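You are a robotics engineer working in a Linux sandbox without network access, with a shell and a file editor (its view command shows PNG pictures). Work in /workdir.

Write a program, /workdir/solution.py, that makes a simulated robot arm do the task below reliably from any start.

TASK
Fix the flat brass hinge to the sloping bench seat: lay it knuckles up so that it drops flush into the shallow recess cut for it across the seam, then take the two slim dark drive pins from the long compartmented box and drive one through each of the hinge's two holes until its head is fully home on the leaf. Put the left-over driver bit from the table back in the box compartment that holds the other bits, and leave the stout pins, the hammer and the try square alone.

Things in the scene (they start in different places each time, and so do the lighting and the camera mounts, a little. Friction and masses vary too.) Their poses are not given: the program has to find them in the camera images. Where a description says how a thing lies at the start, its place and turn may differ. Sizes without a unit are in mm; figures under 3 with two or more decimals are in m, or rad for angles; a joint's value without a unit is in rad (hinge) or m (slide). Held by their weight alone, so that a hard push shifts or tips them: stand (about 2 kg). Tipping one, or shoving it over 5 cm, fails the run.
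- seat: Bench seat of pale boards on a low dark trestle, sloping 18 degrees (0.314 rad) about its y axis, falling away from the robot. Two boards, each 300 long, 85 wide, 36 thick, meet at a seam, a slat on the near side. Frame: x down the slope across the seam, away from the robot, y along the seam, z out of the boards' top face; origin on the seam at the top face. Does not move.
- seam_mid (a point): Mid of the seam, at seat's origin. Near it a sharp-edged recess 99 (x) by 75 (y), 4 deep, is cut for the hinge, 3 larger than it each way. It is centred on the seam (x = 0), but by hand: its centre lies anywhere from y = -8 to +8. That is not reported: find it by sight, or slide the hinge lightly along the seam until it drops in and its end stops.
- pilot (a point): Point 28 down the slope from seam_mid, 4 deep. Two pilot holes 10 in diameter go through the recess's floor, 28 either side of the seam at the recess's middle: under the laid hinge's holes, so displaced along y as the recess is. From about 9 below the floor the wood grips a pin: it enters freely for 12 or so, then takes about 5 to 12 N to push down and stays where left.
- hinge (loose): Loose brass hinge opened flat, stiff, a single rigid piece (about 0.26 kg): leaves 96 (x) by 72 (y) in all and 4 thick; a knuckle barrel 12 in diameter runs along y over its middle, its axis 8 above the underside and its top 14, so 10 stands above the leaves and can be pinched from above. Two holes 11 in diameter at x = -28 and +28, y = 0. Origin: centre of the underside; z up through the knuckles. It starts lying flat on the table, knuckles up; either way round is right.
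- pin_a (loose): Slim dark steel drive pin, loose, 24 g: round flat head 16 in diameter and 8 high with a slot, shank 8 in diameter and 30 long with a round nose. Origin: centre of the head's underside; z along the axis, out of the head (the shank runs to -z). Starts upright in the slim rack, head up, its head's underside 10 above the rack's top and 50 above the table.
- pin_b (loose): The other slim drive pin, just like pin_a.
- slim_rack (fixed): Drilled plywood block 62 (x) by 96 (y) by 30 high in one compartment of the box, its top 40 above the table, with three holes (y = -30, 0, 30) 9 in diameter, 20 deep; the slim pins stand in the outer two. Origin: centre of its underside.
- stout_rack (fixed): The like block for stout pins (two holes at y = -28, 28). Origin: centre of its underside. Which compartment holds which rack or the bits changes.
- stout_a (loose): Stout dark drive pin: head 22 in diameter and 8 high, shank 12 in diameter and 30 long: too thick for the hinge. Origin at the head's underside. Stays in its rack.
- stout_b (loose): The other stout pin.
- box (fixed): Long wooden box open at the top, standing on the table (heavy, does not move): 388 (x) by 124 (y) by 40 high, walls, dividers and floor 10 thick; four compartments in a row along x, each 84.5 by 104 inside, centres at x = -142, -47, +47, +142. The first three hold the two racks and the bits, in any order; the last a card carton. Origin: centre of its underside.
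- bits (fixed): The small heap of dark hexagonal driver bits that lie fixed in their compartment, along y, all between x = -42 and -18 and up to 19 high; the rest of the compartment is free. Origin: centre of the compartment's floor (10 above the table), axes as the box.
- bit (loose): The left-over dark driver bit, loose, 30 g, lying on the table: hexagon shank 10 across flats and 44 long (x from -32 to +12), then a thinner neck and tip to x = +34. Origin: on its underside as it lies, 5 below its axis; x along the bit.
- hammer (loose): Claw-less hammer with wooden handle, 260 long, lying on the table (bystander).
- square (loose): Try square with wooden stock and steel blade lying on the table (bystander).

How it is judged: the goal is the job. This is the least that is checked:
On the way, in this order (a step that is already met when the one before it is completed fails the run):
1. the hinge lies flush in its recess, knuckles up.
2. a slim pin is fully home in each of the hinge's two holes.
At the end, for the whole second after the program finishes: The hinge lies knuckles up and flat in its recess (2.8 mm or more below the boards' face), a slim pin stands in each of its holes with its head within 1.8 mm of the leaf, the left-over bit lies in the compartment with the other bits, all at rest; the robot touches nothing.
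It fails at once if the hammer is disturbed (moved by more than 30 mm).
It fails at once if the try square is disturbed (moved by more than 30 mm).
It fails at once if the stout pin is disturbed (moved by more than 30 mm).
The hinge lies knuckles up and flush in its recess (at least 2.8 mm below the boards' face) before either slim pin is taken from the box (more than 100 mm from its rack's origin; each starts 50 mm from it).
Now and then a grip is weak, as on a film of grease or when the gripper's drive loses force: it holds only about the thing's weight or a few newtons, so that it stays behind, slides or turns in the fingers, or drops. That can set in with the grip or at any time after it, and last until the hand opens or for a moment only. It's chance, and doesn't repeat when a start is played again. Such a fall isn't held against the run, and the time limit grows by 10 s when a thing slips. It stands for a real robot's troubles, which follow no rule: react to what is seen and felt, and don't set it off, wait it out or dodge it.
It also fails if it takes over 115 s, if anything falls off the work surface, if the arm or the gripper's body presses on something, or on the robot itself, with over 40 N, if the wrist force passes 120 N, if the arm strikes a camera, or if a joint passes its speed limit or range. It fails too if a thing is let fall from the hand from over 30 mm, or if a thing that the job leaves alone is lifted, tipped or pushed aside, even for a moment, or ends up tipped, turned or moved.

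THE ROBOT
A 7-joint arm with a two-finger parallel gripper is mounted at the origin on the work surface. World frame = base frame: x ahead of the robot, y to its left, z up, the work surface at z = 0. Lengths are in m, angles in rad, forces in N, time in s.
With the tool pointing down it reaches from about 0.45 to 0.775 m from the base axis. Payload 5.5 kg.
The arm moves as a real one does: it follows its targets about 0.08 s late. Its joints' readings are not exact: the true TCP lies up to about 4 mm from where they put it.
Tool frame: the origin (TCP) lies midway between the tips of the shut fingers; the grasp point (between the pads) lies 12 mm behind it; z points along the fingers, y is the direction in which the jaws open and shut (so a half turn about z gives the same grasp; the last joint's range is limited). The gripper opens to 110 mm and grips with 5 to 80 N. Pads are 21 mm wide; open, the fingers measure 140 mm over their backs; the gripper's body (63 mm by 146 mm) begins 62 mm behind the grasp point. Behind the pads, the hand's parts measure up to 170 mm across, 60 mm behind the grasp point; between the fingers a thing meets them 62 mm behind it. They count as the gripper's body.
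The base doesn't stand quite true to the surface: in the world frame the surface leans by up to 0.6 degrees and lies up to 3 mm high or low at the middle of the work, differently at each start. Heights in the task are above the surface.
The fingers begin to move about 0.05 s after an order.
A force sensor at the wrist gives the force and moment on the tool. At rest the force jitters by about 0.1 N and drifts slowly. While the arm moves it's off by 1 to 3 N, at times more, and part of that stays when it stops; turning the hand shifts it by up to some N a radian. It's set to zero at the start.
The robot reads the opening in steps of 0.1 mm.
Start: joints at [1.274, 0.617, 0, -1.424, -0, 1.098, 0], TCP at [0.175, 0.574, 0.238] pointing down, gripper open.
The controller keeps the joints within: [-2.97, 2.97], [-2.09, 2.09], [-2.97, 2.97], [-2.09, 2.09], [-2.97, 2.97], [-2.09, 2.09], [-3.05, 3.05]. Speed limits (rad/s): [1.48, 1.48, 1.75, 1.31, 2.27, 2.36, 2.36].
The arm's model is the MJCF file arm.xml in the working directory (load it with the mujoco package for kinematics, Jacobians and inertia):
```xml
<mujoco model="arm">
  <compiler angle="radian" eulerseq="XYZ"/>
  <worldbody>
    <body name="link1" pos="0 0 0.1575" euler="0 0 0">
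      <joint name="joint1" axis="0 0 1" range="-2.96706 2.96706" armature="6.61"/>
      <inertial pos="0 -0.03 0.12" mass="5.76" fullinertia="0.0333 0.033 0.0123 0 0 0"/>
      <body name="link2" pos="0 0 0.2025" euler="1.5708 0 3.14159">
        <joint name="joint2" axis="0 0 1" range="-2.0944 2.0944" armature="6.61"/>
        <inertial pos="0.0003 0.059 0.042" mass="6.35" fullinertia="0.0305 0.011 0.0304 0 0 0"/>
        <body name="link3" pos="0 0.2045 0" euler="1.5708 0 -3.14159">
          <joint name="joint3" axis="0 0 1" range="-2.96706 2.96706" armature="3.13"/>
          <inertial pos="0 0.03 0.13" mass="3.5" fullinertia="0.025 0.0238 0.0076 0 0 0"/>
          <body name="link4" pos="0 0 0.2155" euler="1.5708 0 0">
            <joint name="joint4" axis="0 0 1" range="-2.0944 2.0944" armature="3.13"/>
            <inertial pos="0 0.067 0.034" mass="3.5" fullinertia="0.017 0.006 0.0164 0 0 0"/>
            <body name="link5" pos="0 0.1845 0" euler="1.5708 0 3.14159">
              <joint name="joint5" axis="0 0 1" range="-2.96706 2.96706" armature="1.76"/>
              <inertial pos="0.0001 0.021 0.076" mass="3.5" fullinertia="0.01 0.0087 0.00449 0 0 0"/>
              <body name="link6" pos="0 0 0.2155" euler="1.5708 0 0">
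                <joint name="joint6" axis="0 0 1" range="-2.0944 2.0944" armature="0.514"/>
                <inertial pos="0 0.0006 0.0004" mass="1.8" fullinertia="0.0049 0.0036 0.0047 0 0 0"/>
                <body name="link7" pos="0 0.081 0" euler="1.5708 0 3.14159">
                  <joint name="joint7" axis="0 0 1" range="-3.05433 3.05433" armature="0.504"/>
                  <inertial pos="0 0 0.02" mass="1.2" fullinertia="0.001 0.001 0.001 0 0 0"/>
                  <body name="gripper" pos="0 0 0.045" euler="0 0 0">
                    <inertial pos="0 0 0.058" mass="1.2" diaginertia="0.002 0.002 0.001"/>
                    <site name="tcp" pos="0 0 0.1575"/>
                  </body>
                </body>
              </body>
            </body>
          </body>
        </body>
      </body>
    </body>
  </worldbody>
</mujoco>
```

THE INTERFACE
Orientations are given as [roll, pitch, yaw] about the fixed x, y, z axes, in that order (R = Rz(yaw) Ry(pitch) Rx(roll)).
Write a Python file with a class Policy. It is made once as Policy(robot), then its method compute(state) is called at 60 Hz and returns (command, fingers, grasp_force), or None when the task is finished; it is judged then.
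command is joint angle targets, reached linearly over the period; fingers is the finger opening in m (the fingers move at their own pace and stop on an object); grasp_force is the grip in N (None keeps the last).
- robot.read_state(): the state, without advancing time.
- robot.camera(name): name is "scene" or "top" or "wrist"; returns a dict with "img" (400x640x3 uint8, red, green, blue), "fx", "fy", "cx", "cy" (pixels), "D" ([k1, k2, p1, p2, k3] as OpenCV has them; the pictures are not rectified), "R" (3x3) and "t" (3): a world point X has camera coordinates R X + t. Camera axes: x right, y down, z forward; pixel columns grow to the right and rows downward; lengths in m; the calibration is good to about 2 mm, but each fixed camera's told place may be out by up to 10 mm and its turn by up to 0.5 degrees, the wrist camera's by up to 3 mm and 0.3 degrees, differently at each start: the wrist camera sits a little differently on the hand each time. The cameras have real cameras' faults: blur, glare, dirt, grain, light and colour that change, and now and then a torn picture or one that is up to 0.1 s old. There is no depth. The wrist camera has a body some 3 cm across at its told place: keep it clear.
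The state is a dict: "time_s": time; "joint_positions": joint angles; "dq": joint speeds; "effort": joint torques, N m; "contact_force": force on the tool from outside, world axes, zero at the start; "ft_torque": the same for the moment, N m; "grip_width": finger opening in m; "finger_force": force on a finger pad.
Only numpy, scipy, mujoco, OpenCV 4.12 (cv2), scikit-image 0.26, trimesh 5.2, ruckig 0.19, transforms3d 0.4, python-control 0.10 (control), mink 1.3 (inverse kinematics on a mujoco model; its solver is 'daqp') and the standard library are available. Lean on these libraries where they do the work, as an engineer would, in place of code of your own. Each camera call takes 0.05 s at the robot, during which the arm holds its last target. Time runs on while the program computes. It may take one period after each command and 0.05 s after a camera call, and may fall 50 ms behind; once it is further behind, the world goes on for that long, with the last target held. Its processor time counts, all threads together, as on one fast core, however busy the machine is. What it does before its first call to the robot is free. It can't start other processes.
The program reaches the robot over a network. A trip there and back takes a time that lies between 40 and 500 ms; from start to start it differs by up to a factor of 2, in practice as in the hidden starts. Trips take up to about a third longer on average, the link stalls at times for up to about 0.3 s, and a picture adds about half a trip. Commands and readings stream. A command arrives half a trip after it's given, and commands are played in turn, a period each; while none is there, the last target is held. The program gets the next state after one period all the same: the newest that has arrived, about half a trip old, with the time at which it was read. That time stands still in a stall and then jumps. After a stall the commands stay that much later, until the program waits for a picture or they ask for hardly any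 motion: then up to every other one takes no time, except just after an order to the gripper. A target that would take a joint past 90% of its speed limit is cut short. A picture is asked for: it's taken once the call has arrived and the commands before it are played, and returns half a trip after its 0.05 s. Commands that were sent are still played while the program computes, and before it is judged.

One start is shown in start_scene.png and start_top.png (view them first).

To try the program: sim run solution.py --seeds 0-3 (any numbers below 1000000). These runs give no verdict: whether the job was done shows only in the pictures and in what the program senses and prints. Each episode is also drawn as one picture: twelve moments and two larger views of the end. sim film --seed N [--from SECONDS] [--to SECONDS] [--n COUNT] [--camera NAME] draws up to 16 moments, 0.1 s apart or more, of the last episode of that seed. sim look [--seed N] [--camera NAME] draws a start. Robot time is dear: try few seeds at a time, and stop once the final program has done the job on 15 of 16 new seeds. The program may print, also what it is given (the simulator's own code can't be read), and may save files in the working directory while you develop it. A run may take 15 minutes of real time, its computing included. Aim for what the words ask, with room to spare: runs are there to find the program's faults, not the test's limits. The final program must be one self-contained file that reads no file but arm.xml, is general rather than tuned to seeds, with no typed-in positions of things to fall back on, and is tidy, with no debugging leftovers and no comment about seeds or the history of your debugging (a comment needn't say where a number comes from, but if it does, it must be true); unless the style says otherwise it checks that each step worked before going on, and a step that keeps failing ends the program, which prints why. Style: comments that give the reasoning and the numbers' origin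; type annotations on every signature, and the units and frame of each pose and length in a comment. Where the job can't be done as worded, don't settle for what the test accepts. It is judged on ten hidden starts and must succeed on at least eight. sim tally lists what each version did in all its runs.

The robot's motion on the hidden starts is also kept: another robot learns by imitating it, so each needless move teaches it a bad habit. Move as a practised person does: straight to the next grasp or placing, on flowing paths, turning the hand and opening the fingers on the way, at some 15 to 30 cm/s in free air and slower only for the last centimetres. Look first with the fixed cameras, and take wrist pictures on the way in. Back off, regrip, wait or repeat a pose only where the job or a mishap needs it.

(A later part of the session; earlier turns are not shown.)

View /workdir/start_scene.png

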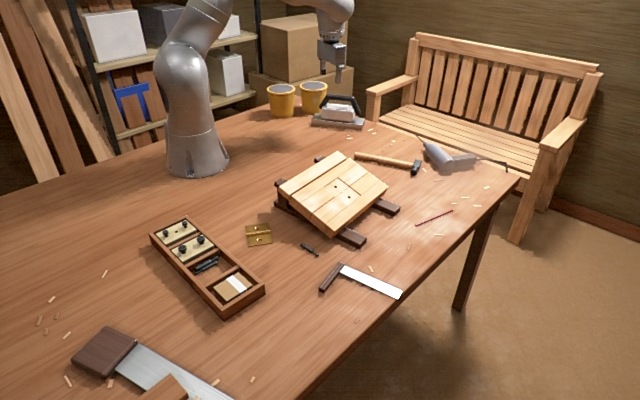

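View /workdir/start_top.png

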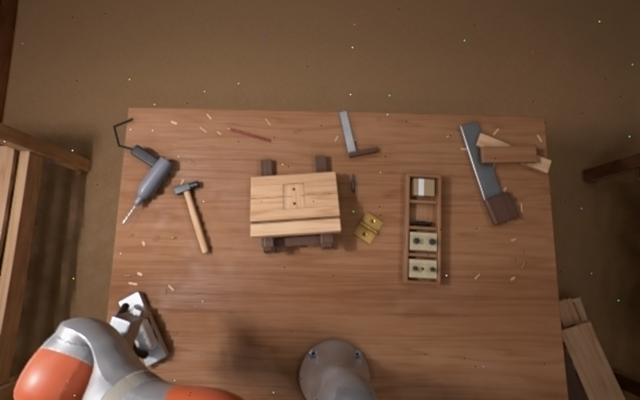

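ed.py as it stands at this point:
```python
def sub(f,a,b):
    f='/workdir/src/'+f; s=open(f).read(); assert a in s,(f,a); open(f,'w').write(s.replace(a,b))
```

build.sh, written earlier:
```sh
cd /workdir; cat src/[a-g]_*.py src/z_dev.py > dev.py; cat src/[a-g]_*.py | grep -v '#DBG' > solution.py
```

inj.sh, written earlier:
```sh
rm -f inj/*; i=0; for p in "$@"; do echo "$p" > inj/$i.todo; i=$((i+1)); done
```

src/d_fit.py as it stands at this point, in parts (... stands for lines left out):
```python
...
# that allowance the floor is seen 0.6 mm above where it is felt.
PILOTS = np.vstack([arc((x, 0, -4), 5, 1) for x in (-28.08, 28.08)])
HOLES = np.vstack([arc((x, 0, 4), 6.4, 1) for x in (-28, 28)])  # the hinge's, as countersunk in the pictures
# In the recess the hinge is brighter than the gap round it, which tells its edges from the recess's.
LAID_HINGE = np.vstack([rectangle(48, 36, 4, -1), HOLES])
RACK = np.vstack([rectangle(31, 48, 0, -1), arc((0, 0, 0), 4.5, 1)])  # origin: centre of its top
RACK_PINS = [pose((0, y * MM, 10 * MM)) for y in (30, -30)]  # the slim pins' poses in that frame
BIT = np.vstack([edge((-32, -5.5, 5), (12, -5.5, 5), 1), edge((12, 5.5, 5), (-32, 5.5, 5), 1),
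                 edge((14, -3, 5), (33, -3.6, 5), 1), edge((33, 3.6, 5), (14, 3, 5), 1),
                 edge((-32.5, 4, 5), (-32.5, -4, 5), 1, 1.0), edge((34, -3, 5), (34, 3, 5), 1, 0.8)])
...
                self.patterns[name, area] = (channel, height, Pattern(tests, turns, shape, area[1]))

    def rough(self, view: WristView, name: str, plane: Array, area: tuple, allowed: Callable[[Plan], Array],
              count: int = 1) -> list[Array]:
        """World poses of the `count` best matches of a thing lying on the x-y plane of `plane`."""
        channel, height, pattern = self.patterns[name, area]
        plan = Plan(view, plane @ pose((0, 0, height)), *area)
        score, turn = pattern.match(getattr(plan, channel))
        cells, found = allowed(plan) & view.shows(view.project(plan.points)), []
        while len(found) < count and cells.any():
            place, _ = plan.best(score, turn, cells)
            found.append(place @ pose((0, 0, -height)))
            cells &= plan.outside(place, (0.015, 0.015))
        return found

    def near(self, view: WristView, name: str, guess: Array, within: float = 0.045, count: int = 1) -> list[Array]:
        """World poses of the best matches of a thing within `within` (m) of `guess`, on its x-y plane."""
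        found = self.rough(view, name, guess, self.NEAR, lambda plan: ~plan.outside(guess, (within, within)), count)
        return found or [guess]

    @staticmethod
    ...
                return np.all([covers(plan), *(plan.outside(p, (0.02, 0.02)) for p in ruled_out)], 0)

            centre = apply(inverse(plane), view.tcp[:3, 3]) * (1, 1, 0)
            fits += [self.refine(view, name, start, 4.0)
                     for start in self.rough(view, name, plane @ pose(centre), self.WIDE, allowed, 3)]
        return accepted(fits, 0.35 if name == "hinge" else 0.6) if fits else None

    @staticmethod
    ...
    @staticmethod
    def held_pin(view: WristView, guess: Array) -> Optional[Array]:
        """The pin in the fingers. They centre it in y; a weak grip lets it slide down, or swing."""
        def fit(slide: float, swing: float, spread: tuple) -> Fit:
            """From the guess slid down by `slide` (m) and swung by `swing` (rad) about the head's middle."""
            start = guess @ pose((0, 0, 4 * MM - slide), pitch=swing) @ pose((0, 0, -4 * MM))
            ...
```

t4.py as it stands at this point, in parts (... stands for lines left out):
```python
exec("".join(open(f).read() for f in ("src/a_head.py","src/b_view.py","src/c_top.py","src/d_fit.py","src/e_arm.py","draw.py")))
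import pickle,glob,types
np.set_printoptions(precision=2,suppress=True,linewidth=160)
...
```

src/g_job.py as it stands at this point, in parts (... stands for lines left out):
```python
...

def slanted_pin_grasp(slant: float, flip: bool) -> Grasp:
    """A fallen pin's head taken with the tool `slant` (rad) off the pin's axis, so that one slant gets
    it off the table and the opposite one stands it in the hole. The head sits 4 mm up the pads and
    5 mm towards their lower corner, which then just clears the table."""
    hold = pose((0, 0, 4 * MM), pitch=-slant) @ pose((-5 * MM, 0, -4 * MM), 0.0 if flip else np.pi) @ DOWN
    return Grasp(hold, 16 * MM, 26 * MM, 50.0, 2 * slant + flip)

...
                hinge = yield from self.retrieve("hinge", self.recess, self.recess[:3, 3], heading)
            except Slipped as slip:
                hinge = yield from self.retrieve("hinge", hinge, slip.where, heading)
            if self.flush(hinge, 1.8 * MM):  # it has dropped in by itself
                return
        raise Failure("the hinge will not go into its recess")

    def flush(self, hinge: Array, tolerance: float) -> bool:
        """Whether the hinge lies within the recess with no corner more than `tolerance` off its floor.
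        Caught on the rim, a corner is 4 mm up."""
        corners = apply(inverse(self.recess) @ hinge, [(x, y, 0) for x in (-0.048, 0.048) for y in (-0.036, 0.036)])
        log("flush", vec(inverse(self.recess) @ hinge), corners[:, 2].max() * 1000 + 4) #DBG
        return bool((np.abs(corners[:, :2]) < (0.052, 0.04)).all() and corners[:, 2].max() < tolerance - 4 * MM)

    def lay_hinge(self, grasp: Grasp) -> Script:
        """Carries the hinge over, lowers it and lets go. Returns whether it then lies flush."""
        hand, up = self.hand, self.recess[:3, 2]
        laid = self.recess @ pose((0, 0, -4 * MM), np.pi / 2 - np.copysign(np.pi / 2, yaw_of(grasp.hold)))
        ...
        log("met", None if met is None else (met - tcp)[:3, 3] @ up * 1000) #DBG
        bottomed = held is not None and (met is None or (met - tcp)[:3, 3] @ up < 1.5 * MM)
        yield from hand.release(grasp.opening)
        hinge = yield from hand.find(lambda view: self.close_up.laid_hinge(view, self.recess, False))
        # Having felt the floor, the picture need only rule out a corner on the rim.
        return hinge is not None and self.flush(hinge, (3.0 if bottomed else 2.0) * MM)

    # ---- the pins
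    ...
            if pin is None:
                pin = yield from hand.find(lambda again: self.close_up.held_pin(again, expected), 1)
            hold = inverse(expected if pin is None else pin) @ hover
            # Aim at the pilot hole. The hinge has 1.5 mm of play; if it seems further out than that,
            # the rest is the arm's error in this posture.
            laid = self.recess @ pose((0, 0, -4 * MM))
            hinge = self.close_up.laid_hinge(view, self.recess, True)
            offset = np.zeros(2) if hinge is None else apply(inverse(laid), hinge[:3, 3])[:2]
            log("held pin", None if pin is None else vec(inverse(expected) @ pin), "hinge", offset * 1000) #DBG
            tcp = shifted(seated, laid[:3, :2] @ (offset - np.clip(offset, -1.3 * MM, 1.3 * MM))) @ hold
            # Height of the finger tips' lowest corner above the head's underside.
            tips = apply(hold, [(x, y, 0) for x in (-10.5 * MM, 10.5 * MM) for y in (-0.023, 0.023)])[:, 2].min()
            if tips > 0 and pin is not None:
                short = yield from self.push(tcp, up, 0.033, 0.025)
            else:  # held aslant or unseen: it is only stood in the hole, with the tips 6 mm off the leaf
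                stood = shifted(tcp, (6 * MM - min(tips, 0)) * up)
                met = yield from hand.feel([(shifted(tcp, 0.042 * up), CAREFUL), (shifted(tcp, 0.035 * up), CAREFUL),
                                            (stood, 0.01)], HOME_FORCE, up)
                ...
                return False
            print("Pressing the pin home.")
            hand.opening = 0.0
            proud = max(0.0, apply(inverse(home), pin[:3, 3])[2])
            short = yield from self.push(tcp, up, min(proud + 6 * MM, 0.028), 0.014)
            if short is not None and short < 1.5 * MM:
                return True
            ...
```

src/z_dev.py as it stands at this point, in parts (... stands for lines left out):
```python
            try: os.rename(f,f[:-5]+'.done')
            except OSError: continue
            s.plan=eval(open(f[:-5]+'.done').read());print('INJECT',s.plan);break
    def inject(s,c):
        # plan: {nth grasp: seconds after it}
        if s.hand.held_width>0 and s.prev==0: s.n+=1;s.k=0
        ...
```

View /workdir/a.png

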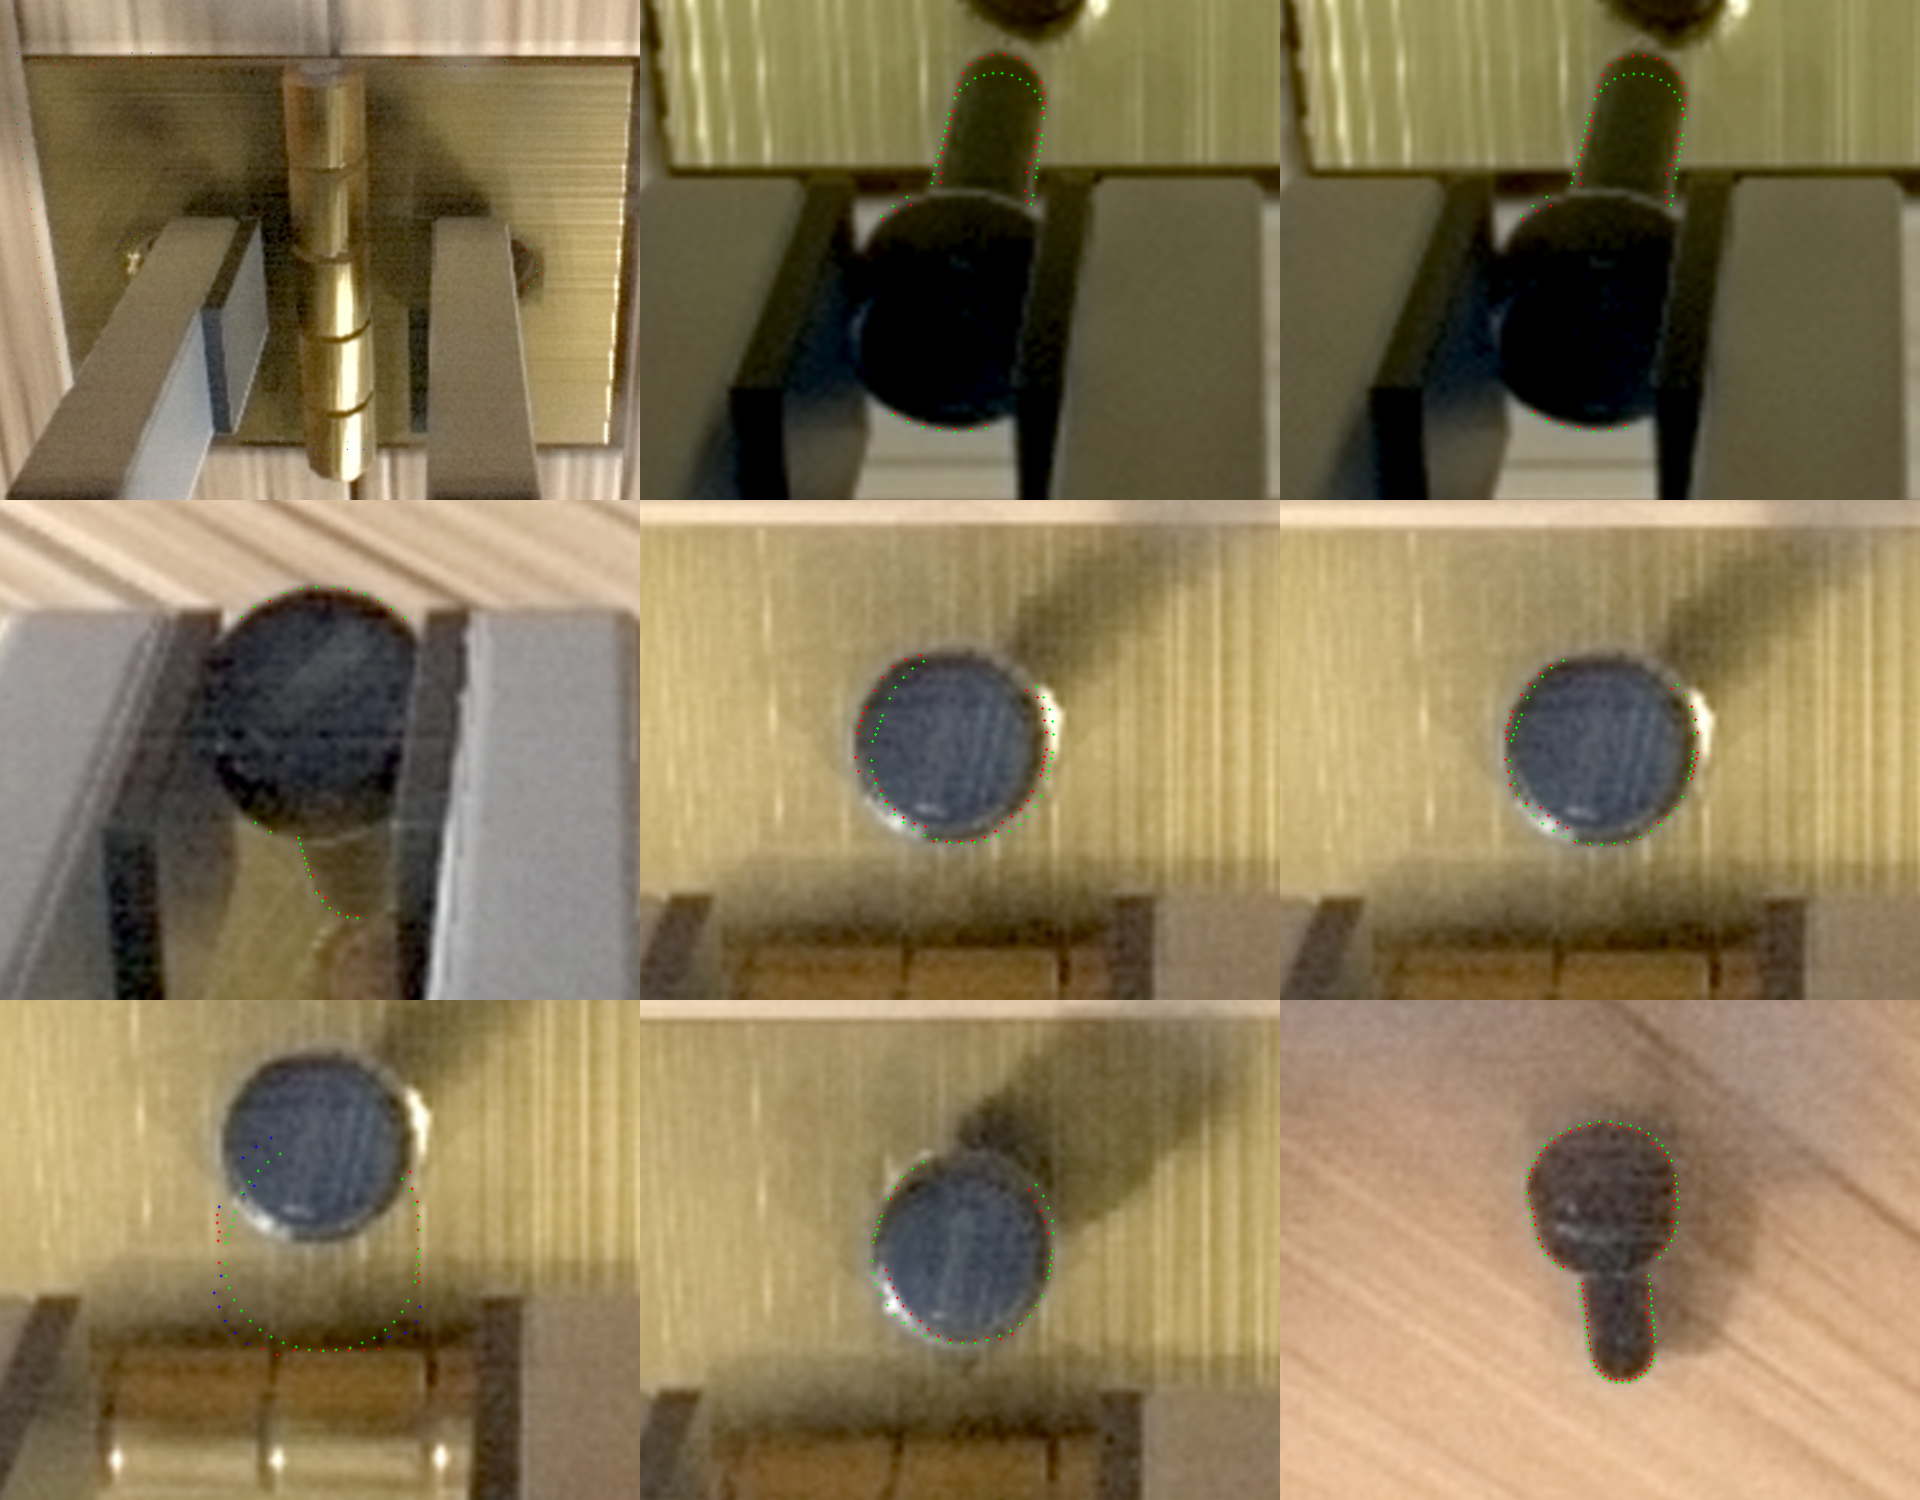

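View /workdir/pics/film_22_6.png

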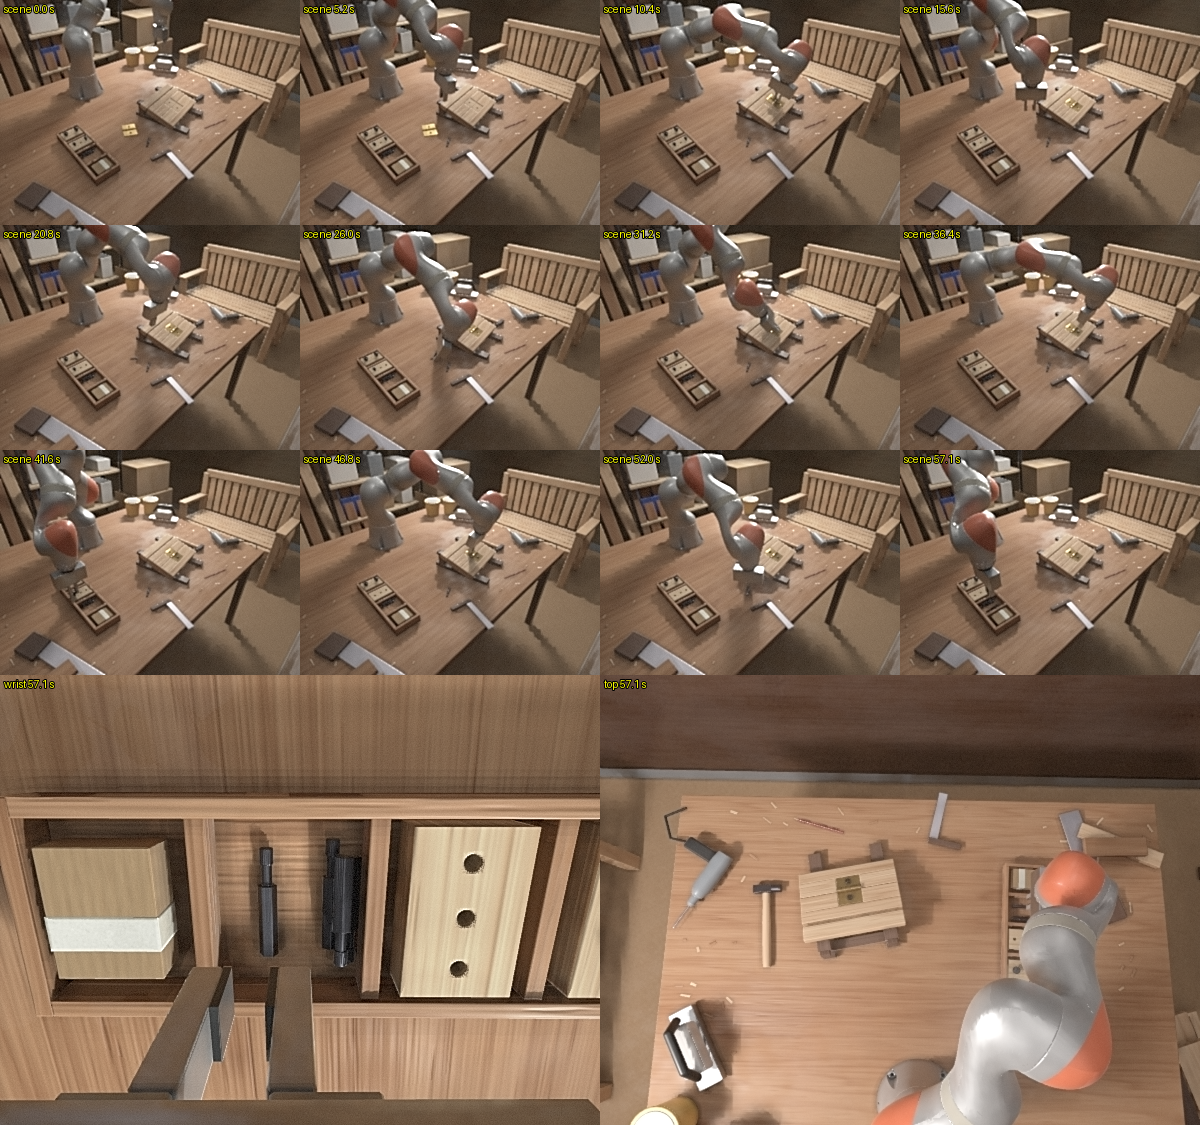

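```bash
cd /workdir; python - <<'E'
from ed import sub
f='d_fit.py'
sub(f,'''# In the recess the hinge is brighter than the gap round it, which tells its edges from the recess's.
LAID_HINGE = np.vstack([rectangle(48, 36, 4, -1), HOLES])
''','''# In the recess the hinge is brighter than the gap round it, which tells its edges from the recess's.
# Only its downhill edge, which mostly slides up to the wall, may look either way.
LAID_HINGE = np.vstack([edge((48, -36, 4), (48, 36, 4), 0, 3.0), edge((48, 36, 4), (-48, 36, 4), -1, 3.0),
                        edge((-48, 36, 4), (-48, -36, 4), -1, 3.0), edge((-48, -36, 4), (48, -36, 4), -1, 3.0), HOLES])
''')
s=open('src/d_fit.py').read();i=s.index("        def fit(slide")
open('src/d_fit.py','w').write(s[:i]+'''        def fit(slide: float, swing: float) -> Fit:
            """From the guess slid down by `slide` (m) and swung by `swing` (rad) about the head's middle."""
            start = guess @ pose((0, 0, 4 * MM - slide), pitch=swing) @ pose((0, 0, -4 * MM))
            return view.fit(pin_outline(view.eye(start)), start, (0.5, 0.3, 1.5, 1.5, 2.5, 0), 9.0)

        fits = [fit(0.0, 0.0), fit(3 * MM, 0.0)]
        if accepted(fits, 0.7) is None:  # over the slope, its weight swings the nose towards the camera
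            fits += [fit(MM, swing) for swing in np.radians([5, -5, -10, -15, -20, -25])]
        return accepted(fits, 0.5)


''')
# rank wide finds by contrast too
sub(f,'''              count: int = 1) -> list[Array]:
        """World poses of the `count`''','''              count: int = 1) -> list[tuple[Array, float]]:
        """World poses and contrasts of the `count`''')
sub(f,'''place, _ = plan.best(score, turn, cells)
            found.append(place @ pose((0, 0, -height)))''','''place, contrast = plan.best(score, turn, cells)
            found.append((place @ pose((0, 0, -height)), contrast))''')
sub(f,"return found or [guess]","return [place for place, _ in found] or [guess]")
sub(f,'''            fits += [self.refine(view, name, start, 4.0)
                     for start in self.rough(view, name, plane @ pose(centre), self.WIDE, allowed, 3)]
        return accepted(fits, 0.35 if name == "hinge" else 0.6) if fits else None''','''            for start, contrast in self.rough(view, name, plane @ pose(centre), self.WIDE, allowed, 3):
                found, support = self.refine(view, name, start, 3.0)
                print("      cand", (found[:3, 3] * 1000).round(), round(contrast, 2), round(support, 2)) #DBG
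                fits.append((found, support * float(np.clip(contrast / 0.3, 0, 1))))
        return accepted(fits, 0.3 if name == "hinge" else 0.6) if fits else None''')
f='g_job.py'
sub(f,'''The head sits 4 mm up the pads and
    5 mm towards their lower corner, which then just clears the table."""
    hold = pose((0, 0, 4 * MM), pitch=-slant) @ pose((-5 * MM, 0''','''The head, its middle 8.5 mm above
    the table, sits 4 mm up the pads and so far towards their lower corner that this clears by 1.5 mm."""
    lean = np.pi / 2 - 0.15 - slant  # rad from the vertical
    aside = max(0.0, 10.5 - (7 - 4 * np.cos(lean)) / np.sin(lean)) * MM
    hold = pose((0, 0, 4 * MM), pitch=-slant) @ pose((-aside, 0''')
sub(f,'''            else:  # held aslant or unseen: it is only stood in the hole, with the tips 6 mm off the leaf
                stood = shifted(tcp, (6 * MM - min(tips, 0)) * up)''','''            else:  # held aslant or unseen: it goes in only as far as the tips clear the leaf or knuckles
                stood = shifted(tcp, ((2.5 if abs(turn) < 0.6 else 9) * MM - min(tips, 0)) * up)''')
sub(f,'''            proud = max(0.0, apply(inverse(home), pin[:3, 3])[2])
            short = yield from self.push(tcp, up, min(proud + 6 * MM, 0.028), 0.014)''','''            short = yield from self.push(tcp, up, 0.02, 0.018)''')
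sub(f,'''        hinge = yield from hand.find(lambda view: self.close_up.laid_hinge(view, self.recess, False))
        # Having felt the floor, the picture need only rule out a corner on the rim.
        return hinge is not None and self.flush(hinge, (3.0 if bottomed else 2.0) * MM)''','''        hinge = yield from hand.find(lambda view: self.close_up.laid_hinge(view, self.recess, True))
        return bottomed and hinge is not None and self.flush(hinge)''')
sub(f,"self.flush(hinge, 1.8 * MM)","self.flush(hinge)")
sub(f,"hinge: Array, tolerance: float)","hinge: Array)")
sub(f,"no corner more than `tolerance` off","no corner more than 2 mm off")
sub(f,"< tolerance - 4 * MM)","< -2 * MM)")
sub(f,"Returns whether it then lies flush.","Returns whether it was both felt to reach the\n        floor and seen to lie flush.")
sub(f,"np.clip(offset, -1.3 * MM, 1.3 * MM)","np.clip(offset, -1.8 * MM, 1.8 * MM)")
sub(f,"it seems further out than that,","it seems clearly further out,")
sub('z_dev.py','''    def inject(s,c):''','''    def lay_hinge(s,g):
        off=s.plan.pop('off',None) if s.plan else None
        if off is None: return (yield from super().lay_hinge(g))
        R=s.recess; s.recess=R@pose(np.array(off)*MM); rel=s.hand.release
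        def release(o): s.recess=R; s.hand.release=rel; yield from rel(o)
        s.hand.release=release
        return (yield from super().lay_hinge(g))
    def inject(s,c):''')
E
python t4.py | cut -c1-140 | awk '/^data/||/^(3|5) /' ; sh inj.sh "{'off':(0,3.5,0),5:1.1}" "{1:1.55,'x':0}" "{2:2.15}" "{3:0.75}"; sh build.sh; sim run dev.py --seeds 20-23 | grep -v -E "fit (standing_pin|recess|full_rack)|cand.* 0\.[0-4][0-9]?$"
```

```text
data/r_1799216853840.pkl
3 [0. 1. 0.] [-2.29 -0.31  0.01  0.02  0.09 -0.01] 0.62 | [-1.96 -0.16 -0.32  0.33  0.44  0.15] 0.6
5 [29.  1. 56.] [ 1.28 -0.13 -0.03 -0.1   0.32  0.05] 0.77 | [ 1.07 -0.08 -0.4  -0.18  0.76  0.11] 0.8
data/r_1799216853904.pkl
3 [ 0. -1.  2.] [ 0.86 -0.29  0.05  0.29  0.09  0.13] 0.8 | [ 1.03 -0.94  1.37  0.11 -0.11  0.06] 0.79
5 [28. -0. 59.] [ 0.67 -0.1   0.02  0.01 -0.14 -0.07] 0.8 | [ 0.74 -0.12  0.15  0.03 -0.27 -0.09] 0.8
data/r_1799217722373.pkl
3 [ 0. -1.  2.] [ 1.05 -0.36 -0.37  0.21  0.11 -0.02] 0.79 | [ 1.06  0.11 -0.54  1.59 -0.15 -0.06] 0.85
5 [28. -0. 58.] [ 1.17 -0.26 -0.07  0.02  0.1  -0.02] 0.85 | [ 1.04 -0.23 -0.36  0.25  0.29 -0.02] 0.84
data/r_1799217722636.pkl
3 [ 0. -1.  2.] [ 1.57 -0.62  0.05  0.13  0.01  0.2 ] 0.88 | [ 1.52 -0.62  0.07  0.35 -0.05  0.19] 0.86
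5 [28. -0. 58.] [ 2.09 -0.78 -0.04 -0.    0.24  0.03] 0.8 | [ 1.85 -0.65 -0.61  0.22  0.69 -0.05] 0.79
data/r_1799217722646.pkl
3 [-0. -0.  1.] [ 1.05 -0.26  0.06  0.03 -0.18 -0.14] 0.77 | [ 1.01 -0.22  0.01  0.11 -0.46 -0.21] 0.77
5 [28. -0. 58.] [ 1.07 -0.13 -0.16  0.03 -0.23 -0.33] 0.84 | [ 1.07 -0.14 -0.23  0.14 -0.36 -0.33] 0.84
data/r_1799217723201.pkl
3 [-0. -0.  1.] [-1.87  0.12 -0.14  0.26  0.19  0.14] 0.84 | [-1.8   0.25 -0.32  0.45  0.68  0.26] 0.79
5 [  1.  -7. 100.] [ 1.47 -0.42  0.34 -0.    0.03 -0.21] 0.82 | [ 1.39 -0.64  0.95 -0.05  0.3  -0.13] 0.84
data/r_1799217957131.pkl
5 [-0. -0.  1.] [ 1.57 -0.03  0.11  0.26  0.03 -0.03] 0.79 | [ 1.53 -0.04  0.14  0.51  0.05 -0.02] 0.79
data/r_1799217957178.pkl
3 [ 0. -0.  2.] [1.16 0.08 0.45 0.13 0.1  0.07] 0.72 | [ 1.15 -0.05  0.65  0.26  0.46  0.13] 0.74
seed 20: ran (33.19 s, 1.94 s of it while the program computed)
  peaks (forces smoothed over 0.04 s; joint_speed as a share of its limit): {'wrist_N': 32.55, 'joint_speed': 0.7}
  printed:
    data/r_1799218211558.pkl
    INJECT {'off': (0, 3.5, 0), 5: 1.1}
    3.8 mount [-0.07  0.34  0.31] 0.97 recess [541.39 157.08  74.95]
    3.8 grasp 0.0 0.012 [45.7  87.54]
         fit loose [0.86]
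    5.7 sight hinge (array([529.48, -96.36,  -1.52,   0.  ,   0.  ,  13.73]), array([ 2.95,  8.15,  3.53,  0.  ,  0.  , -1.27]))
    5.7 grasp 0.0 0.012 [46.96 88.74]
         fit hinge_at_hand [0.84]
    9.4 held hinge [ 0.17  0.12  0.19 -0.08 -0.56 -0.03]
    10.6 met 2.7051876472285836
         fit laid_hinge [0.64]
    The hinge does not lie flush; laying it again.
    11.2 grasp 0.0 0.012 [57.   68.58]
         fit loose [0.49]
         fit leaning_hinge [0.41, 0.36, 0.49, 0.52, 0.68, 0.43, 0.67, 0.62, 0.56, 0.34, 0.44, 0.33, 0.67, 0.31, 0.36, 0.39]
    12.4 sight hinge (array([543.51, 152.68,  90.96,  -7.31,   1.04, 174.43]), array([ -2.79,  -4.32,  15.93,  -8.48,  18.99, 176.05]))
    12.4 flush [ -2.79  -4.32  15.93  -8.48  18.99 176.05] 40.56412675856525
    12.4 grasp 0.0 0.012 [49.56 64.93]
    At 15.6 s the load slipped from the fingers.
    15.6 grasp 0.0 0.012 [49.56 64.93]
         fit loose [0.42]
         fit leaning_hinge [0.37, 0.52, 0.46, 0.42, 0.57, 0.43, 0.39, 0.5, 0.39, 0.46, 0.45, 0.43, 0.62, 0.42, 0.51, 0.32]
    16.9 sight hinge (array([538.68, 147.61, 101.98,   8.04,  28.04,   2.16]), array([   4.12,    4.05,   11.7 ,   -0.16,   29.8 , -176.31]))
    16.9 flush [-10.64  -9.52  24.97   6.73  10.1    3.56] 41.5346936242332
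    16.9 grasp 0.0 0.012 [66.17 63.53]
    At 20.4 s the load slipped from the fingers.
    20.4 grasp 0.0 0.012 [66.17 63.53]
         fit loose [0.34]
         fit leaning_hinge [0.64, 0.59, 0.42, 0.33, 0.4, 0.31, 0.44, 0.64, 0.42, 0.37, 0.43, 0.36, 0.35, 0.32, 0.34, 0.57]
    21.6 sight hinge (array([550.13, 149.75,  93.21,  15.23,  38.63,   6.28]), array([14.29,  1.37, -2.53,  5.09, 11.  ,  1.73]))
    21.6 flush [ 2.89 -7.02 20.14 12.5  20.8   6.73] 48.4717658044303
    21.6 grasp 0.0 0.012 [49.57 62.37]
    At 24.8 s the load slipped from the fingers.
    24.8 grasp 0.0 0.012 [49.57 62.37]
         fit loose [0.4]
         fit leaning_hinge [0.51, 0.55, 0.26, 0.46, 0.44, 0.38, 0.45, 0.42, 0.36, 0.32, 0.55, 0.53, 0.47, 0.43, 0.44, 0.53]
         fit loose [0.35]
         fit leaning_hinge [0.5, 0.37, 0.32, 0.4, 0.5, 0.35, 0.34, 0.44, 0.32, 0.37, 0.41, 0.53, 0.47, 0.48, 0.36, 0.48]
    26.9 sight hinge None
          cand [543. 162.  74.] 0.28 0.88
         fit fallen [0.28, 0.22, 0.17, 0.81, 0.28, 0.24]
    29.4 fallen [542.72 161.55  73.78   0.69  17.77  -1.98]
    29.4 grasp 0.0 0.012 [55.2  72.87]
         fit loose [0.81]
         fit laid_hinge [0.76]
    31.7 sight hinge (array([542.4 , 160.7 ,  72.66,   1.06,  16.86,  -2.15]), array([ 0.07, -0.88, -1.15,  0.42, -0.91, -0.15]))
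    31.7 flush [ 1.56  3.65 -1.91  1.11 -1.13 -0.32] 3.7268886846300906
    Giving up: the hinge will not go into its recess.
seed 21: ran (70.38 s, 1.53 s of it while the program computed)
  peaks (forces smoothed over 0.04 s; joint_speed as a share of its limit): {'wrist_N': 29.31, 'joint_speed': 0.7}
  printed:
    data/r_1799218212235.pkl
    INJECT {3: 0.75}
    3.6 mount [ 0.71  0.26 -0.52] 1.0 recess [602.11 184.06  75.9 ]
    3.6 grasp 0.0 0.012 [40.27 21.3 ]
         fit loose [0.82]
    5.8 sight hinge (array([ 538.01, -154.44,   -0.29,    0.  ,    0.  ,   21.85]), array([-11.72,  -4.45,   3.81,   0.  ,   0.  ,   1.85]))
    5.8 grasp 0.0 0.012 [37.68 25.4 ]
         fit hinge_at_hand [0.81]
    9.8 held hinge [-0.16  0.38  0.75  0.22  1.11  0.16]
    11.2 met 0.06806248780958199
         fit laid_hinge [0.82]
    11.8 flush [-0.3   0.15 -4.3   0.01  0.27 -0.25] -0.06631542273591684
    14.7 rack [ 0.17  3.04  0.36  0.    0.   -0.88] [-4.1  -0.29  0.86]
         fit held_pin [0.86, 0.86]
         fit held_pin [0.86, 0.86]
         fit laid_hinge [0.87]
    18.8 held pin [-0.14 -0.07 -0.14  0.38  0.68 -0.  ] hinge [ 2.1  -0.61]
    21.6 push -0.21011307381788968
    At 26.4 s the load slipped from the fingers.
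          cand [680. -59.   1.] 1.87 0.66
          cand [ 484. -341.   10.] 0.79 0.5
         fit fallen [0.66, 0.27, 0.45, 0.46, 0.4, 0.27, 0.5, 0.44, 0.39]
    27.8 fallen [679.91 -59.3    1.01   0.51   1.23   6.06]
    27.8 grasp 2.27 0.016 [28.97 90.23]
         fit loose [0.44, 0.38]
         fit loose [0.43, 0.47]
    30.7 sight pin None
          cand [656. -47.   0.] 1.33 0.51
          cand [ 484. -341.   10.] 0.79 0.5
         fit fallen [0.27, 0.45, 0.51, 0.46, 0.4, 0.27, 0.5, 0.44, 0.39]
    30.7 fallen None
          cand [ 720. -283.   41.] 1.59 0.65
          cand [ 629. -284.   41.] 1.56 0.67
          cand [ 705. -274.   41.] 1.27 0.58
         fit fallen [0.4, 0.0, 0.26, 0.65, 0.67, 0.58, 0.47, 0.47, 0.16]
    33.0 fallen [ 629.2  -284.15   40.55    0.16   -1.47   90.24]
    33.0 grasp 1.57 0.016 [11.95 52.08]
         fit loose [0.3, 0.62]
    34.8 sight pin (array([ 629.65, -327.67,   40.29,   -0.25,    5.71,  -87.91]), array([ -43.51,   -0.26,    0.86,   -0.14,    4.23, -178.14]))
    34.8 grasp 2.27 0.016 [20.91 49.11]
    At 39.0 s the load slipped from the fingers.
    39.0 grasp 2.27 0.016 [20.91 49.11]
         fit loose [0.53, 0.51]
         fit loose [0.53, 0.45]
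    40.6 sight pin None
          cand [675. -59.   0.] 2.0 0.64
          cand [705. -54.   1.] 1.47 0.56
          cand [ 628. -283.   41.] 1.7 0.65
          cand [ 697. -361.   41.] 1.55 0.52
         fit fallen [0.64, 0.4, 0.56, 0.65, 0.45, 0.52, 0.37, 0.45, 0.2]
    42.2 fallen [ 627.72 -283.05   40.77   -0.25    0.57  -87.14]
    42.2 grasp 1.92 0.016 [23.4  27.47]
         fit loose [0.53, 0.35]
         fit loose [0.55, 0.35]
    44.3 sight pin None
          cand [675. -59.   0.] 2.0 0.64
          cand [705. -54.   1.] 1.47 0.56
          cand [ 697. -361.   41.] 1.55 0.52
         fit fallen [0.64, 0.4, 0.56, 0.52, 0.32, 0.48, 0.37, 0.45, 0.2]
    44.3 fallen [674.72 -58.61   0.46   0.8    0.16   4.64]
    44.3 grasp 2.27 0.016 [27.16 89.79]
         fit loose [0.48, 0.53]
         fit loose [0.51, 0.51]
    47.0 sight pin None
          cand [ 773. -197.    1.] 1.45 0.5
          cand [693. -78.  -0.] 1.36 0.75
          cand [ 699. -361.   41.] 1.56 0.64
          cand [ 720. -285.   41.] 1.29 0.57
          cand [ 484. -340.   11.] 0.69 0.53
         fit fallen [0.32, 0.5, 0.75, 0.64, 0.35, 0.57, 0.37, 0.19, 0.53]
    49.1 fallen [692.67 -77.55  -0.29   3.     0.04  90.85]
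    49.1 grasp 2.57 0.016 [13.08 79.92]
         fit loose [0.49, 0.59]
         fit loose [0.45, 0.62]
    52.1 sight pin (array([ 702.17,  -48.55,   -0.77,    0.48,   -2.58, -174.04]), array([28.85, -9.94,  0.06,  0.71,  0.41, 95.11]))
    52.1 grasp 1.92 0.016 [14.6  51.82]
         fit held_pin [0.0, 0.0]
         fit held_pin [0.0, 0.0, 0.0, 0.0, 0.0, 0.0, 0.0, 0.0]
         fit held_pin [0.0, 0.0]
         fit held_pin [0.0, 0.0, 0.0, 0.0, 0.0, 0.0, 0.0, 0.0]
         fit laid_hinge [0.65]
    58.8 held pin None hinge [0.85 0.84]
    60.0 stood 0.029366588136009328
    The pin has missed the hole; sighting it again.
         fit held_pin [0.0, 0.0]
         fit held_pin [0.0, 0.0, 0.0, 0.0, 0.0, 0.0, 0.0, 0.0]
         fit held_pin [0.0, 0.0]
         fit held_pin [0.0, 0.0, 0.0, 0.0, 0.0, 0.0, 0.0, 0.0]
         fit laid_hinge [0.65]
    61.5 held pin None hinge [0.85 0.79]
    62.8 stood 0.029442835446596524
    The pin has missed the hole; sighting it again.
         fit held_pin [0.0, 0.0]
         fit held_pin [0.0, 0.0, 0.0, 0.0, 0.0, 0.0, 0.0, 0.0]
         fit held_pin [0.0, 0.0]
         fit held_pin [0.0, 0.0, 0.0, 0.0, 0.0, 0.0, 0.0, 0.0]
         fit laid_hinge [0.65]
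    64.3 held pin None hinge [0.84 0.8 ]
    65.6 stood 0.02940523642190552
    The pin has missed the hole; sighting it again.
         fit held_pin [0.0, 0.0]
         fit held_pin [0.0, 0.0, 0.0, 0.0, 0.0, 0.0, 0.0, 0.0]
         fit held_pin [0.0, 0.0]
         fit held_pin [0.0, 0.0, 0.0, 0.0, 0.0, 0.0, 0.0, 0.0]
         fit laid_hinge [0.64]
    67.0 held pin None hinge [0.84 0.78]
    68.3 stood 0.029369951857072345
    The pin has missed the hole; sighting it again.
    Giving up: a pin will not enter its hole.
seed 22: ran (57.8 s, 2.11 s of it while the program computed)
  peaks (forces smoothed over 0.04 s; joint_speed as a share of its limit): {'wrist_N': 50.56, 'joint_speed': 0.7}
  printed:
    data/r_1799218211728.pkl
    INJECT {1: 1.55, 'x': 0}
    3.6 mount [-1.31  0.55 -1.81] 0.93 recess [525.32 231.31  73.39]
    3.6 grasp 0.0 0.012 [72.79 71.01]
         fit loose [0.87]
    5.9 sight hinge (array([529.99, -70.49,  -4.05,   0.  ,   0.  ,   8.54]), array([ 5.05, -0.12,  2.56,  0.  ,  0.  , -1.46]))
    5.9 grasp 0.0 0.012 [77.78 72.84]
    At 9.4 s the load slipped from the fingers.
          cand [570. 132.  65.] 0.21 0.57
         fit fallen [0.3, 0.19, 0.21, 0.31, 0.4, 0.3]
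    11.6 fallen [570.22 131.74  65.4  -17.83   1.71 -91.2 ]
    11.6 grasp 0.0 0.012 [25.01 71.37]
         fit loose [0.42]
         fit leaning_hinge [0.25, 0.41, 0.48, 0.53, 0.53, 0.52, 0.43, 0.26, 0.39, 0.38, 0.4, 0.35, 0.3, 0.38, 0.42, 0.31]
         fit loose [0.42]
         fit leaning_hinge [0.28, 0.39, 0.49, 0.33, 0.46, 0.42, 0.44, 0.32, 0.38, 0.25, 0.41, 0.38, 0.35, 0.32, 0.42, 0.36]
    14.1 sight hinge None
         fit fallen [0.3, 0.19, 0.21, 0.31, 0.3, 0.2]
    14.1 fallen [570.79 161.78  65.87 -17.22   0.32 -90.8 ]
    14.1 grasp 0.0 0.012 [27.34 72.7 ]
         fit loose [0.38]
         fit leaning_hinge [0.39, 0.42, 0.48, 0.33, 0.39, 0.32, 0.44, 0.43, 0.37, 0.41, 0.42, 0.31, 0.3, 0.34, 0.41, 0.34]
         fit loose [0.39]
         fit leaning_hinge [0.47, 0.43, 0.47, 0.34, 0.38, 0.38, 0.45, 0.33, 0.36, 0.37, 0.33, 0.32, 0.25, 0.33, 0.38, 0.35]
    16.5 sight hinge None
          cand [773. 185.  -4.] 0.42 0.96
         fit fallen [0.96, 0.4, 0.28, 0.28, 0.43, 0.32]
    18.1 fallen [773.37 184.67  -4.03   0.08  -0.47 -35.74]
    18.1 grasp 0.0 0.012 [53.8  42.65]
         fit loose [0.89]
    20.7 sight hinge (array([771.36, 183.46,  -6.05,  -0.84,  -0.2 , -35.93]), array([-0.94, -2.16, -2.01, -0.91,  0.26, -0.2 ]))
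    20.7 flush [259.15 -44.47   0.91   9.45 -15.05 -36.47] 23.077692261327332
    20.7 grasp 0.0 0.012 [52.53 42.17]
         fit hinge_at_hand [0.8]
    25.6 held hinge [-0.43 -0.15  0.52  0.09  0.11  0.08]
    27.1 met 0.3486285817784981
         fit laid_hinge [0.77]
    27.8 flush [ 1.25  0.05 -3.58 -0.27 -0.05 -0.09] 0.6292721596574737
    30.9 rack [ 4.79 -1.97  1.42  0.    0.    0.55] [-6.61 -4.05 -1.68]
         fit held_pin [0.9, 0.86]
         fit held_pin [0.9, 0.86]
         fit laid_hinge [0.91]
    35.4 held pin [-0.09 -0.03 -0.29  0.38  0.23 -0.  ] hinge [ 2.29 -0.01]
    38.1 push -0.25713021797429864
         fit held_pin [0.83, 0.83]
         fit held_pin [0.83, 0.83]
         fit laid_hinge [0.82]
    45.3 held pin [-0.18 -0.12  0.06  0.16  0.76 -0.  ] hinge [2.46 0.19]
    48.1 push 0.4868414641350608
    48.2 grasp 0.0 0.01 [43.73 93.56]
         fit loose [0.82, 0.56]
    50.9 sight bit (array([671.93, -95.38,  -3.99,   0.  ,   0.  ,  31.81]), array([0.19, 1.46, 0.08, 0.  , 0.  , 1.81]))
    50.9 grasp 0.0 0.01 [44.22 94.71]
         fit <lambda> [0.9]
    56.3 stowed [-0.11  0.08  0.08  0.    0.   -0.1 ]
    Done: hinge laid, both pins home, bit put away.
seed 23: ran (33.23 s, 1.22 s of it while the program computed)
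  peaks (forces smoothed over 0.04 s; joint_speed as a share of its limit): {'wrist_N': 6.52, 'joint_speed': 0.7}
  printed:
    data/r_1799218212080.pkl
    INJECT {2: 2.15}
    3.5 mount [-0.77  0.42  1.26] 1.0 recess [570.1  165.98  77.8 ]
    3.5 grasp 0.0 0.012 [34.52 59.8 ]
         fit loose [0.89]
    5.5 sight hinge (array([540.73, -81.53,   0.51,   0.  ,   0.  ,  19.25]), array([ 2.3 ,  4.18,  2.71,  0.  ,  0.  , -0.75]))
    5.5 grasp 0.0 0.012 [36.16 60.01]
         fit hinge_at_hand [0.75]
    9.3 held hinge [-0.36  0.33  0.36  0.58 -0.1  -0.06]
    10.7 met None
         fit laid_hinge [0.86]
    11.3 flush [ 1.33 -0.29 -3.77 -0.15 -0.02  0.1 ] 0.3438110374692882
    14.3 rack [ 2.49 -0.21  1.15  0.    0.   -0.35] [-2.2   0.51  2.67]
    At 18.1 s the load slipped from the fingers.
         fit pin_in_hole [0.07, 0.1, 0.15, 0.2, 0.29]
         fit pin_in_hole [0.07, 0.07, 0.2, 0.2, 0.27]
    19.2 in hole None
          cand [414. 111.  -2.] 1.11 0.7
          cand [ 670. -150.   -1.] 0.99 0.56
          cand [489. 121. 104.] 0.74 0.76
         fit fallen [0.7, 0.56, 0.0, 0.76, 0.0, 0.0]
    20.6 fallen [489.34 121.18 104.19 -18.29   1.19 -84.75]
    20.6 grasp 1.57 0.016 [23.1  5.7]
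         fit loose [0.33, 0.27]
         fit loose [0.32, 0.27]
    22.9 sight pin None
          cand [414. 111.  -2.] 1.11 0.7
          cand [ 670. -150.   -1.] 0.99 0.56
         fit fallen [0.7, 0.56, 0.0, 0.0, 0.0, 0.0]
    22.9 fallen [413.95 110.57  -2.46  -0.69   0.84 -84.93]
    22.9 grasp 1.92 0.016 [-31.34   6.28]
         fit loose [0.51, 0.42]
         fit loose [0.49, 0.27]
    25.1 sight pin None
          cand [754. 146.  -1.] 1.03 0.53
          cand [578. 148.  75.] 0.67 0.76
         fit fallen [0.53, 0.3, 0.42, 0.13, 0.76, 0.33]
    27.4 fallen [577.53 147.87  75.08 -18.46   1.89 -83.45]
    27.4 grasp 1.57 0.016 [32.59 19.92]
         fit loose [0.18, 0.35]
         fit loose [0.14, 0.37]
    29.7 sight pin None
          cand [754. 146.  -1.] 1.03 0.53
         fit fallen [0.53, 0.3, 0.42, 0.13, 0.17, 0.14]
    29.7 fallen None
         fit fallen [0.27, 0.0, 0.45, 0.26, 0.19, 0.13]
    31.7 fallen None
    Giving up: the pin is nowhere to be seen.
seed 20 drawn, picture: /workdir/pics/film_26_20.png
seed 21 drawn, picture: /workdir/pics/film_26_21.png
seed 22 drawn, picture: /workdir/pics/film_26_22.png
seed 23 drawn, picture: /workdir/pics/film_26_23.png
4 run
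Traceback (most recent call last):
  File "/workdir/t4.py", line 20, in <module>
    if k.any(): a=ax.pop(0);a.plot(M[k,2]*1000,F[k]-F[k][:8].mean(0));a.set_title(f[-10:]);a.grid()
                  ~~~~~~^^^
IndexError: pop from empty list
```

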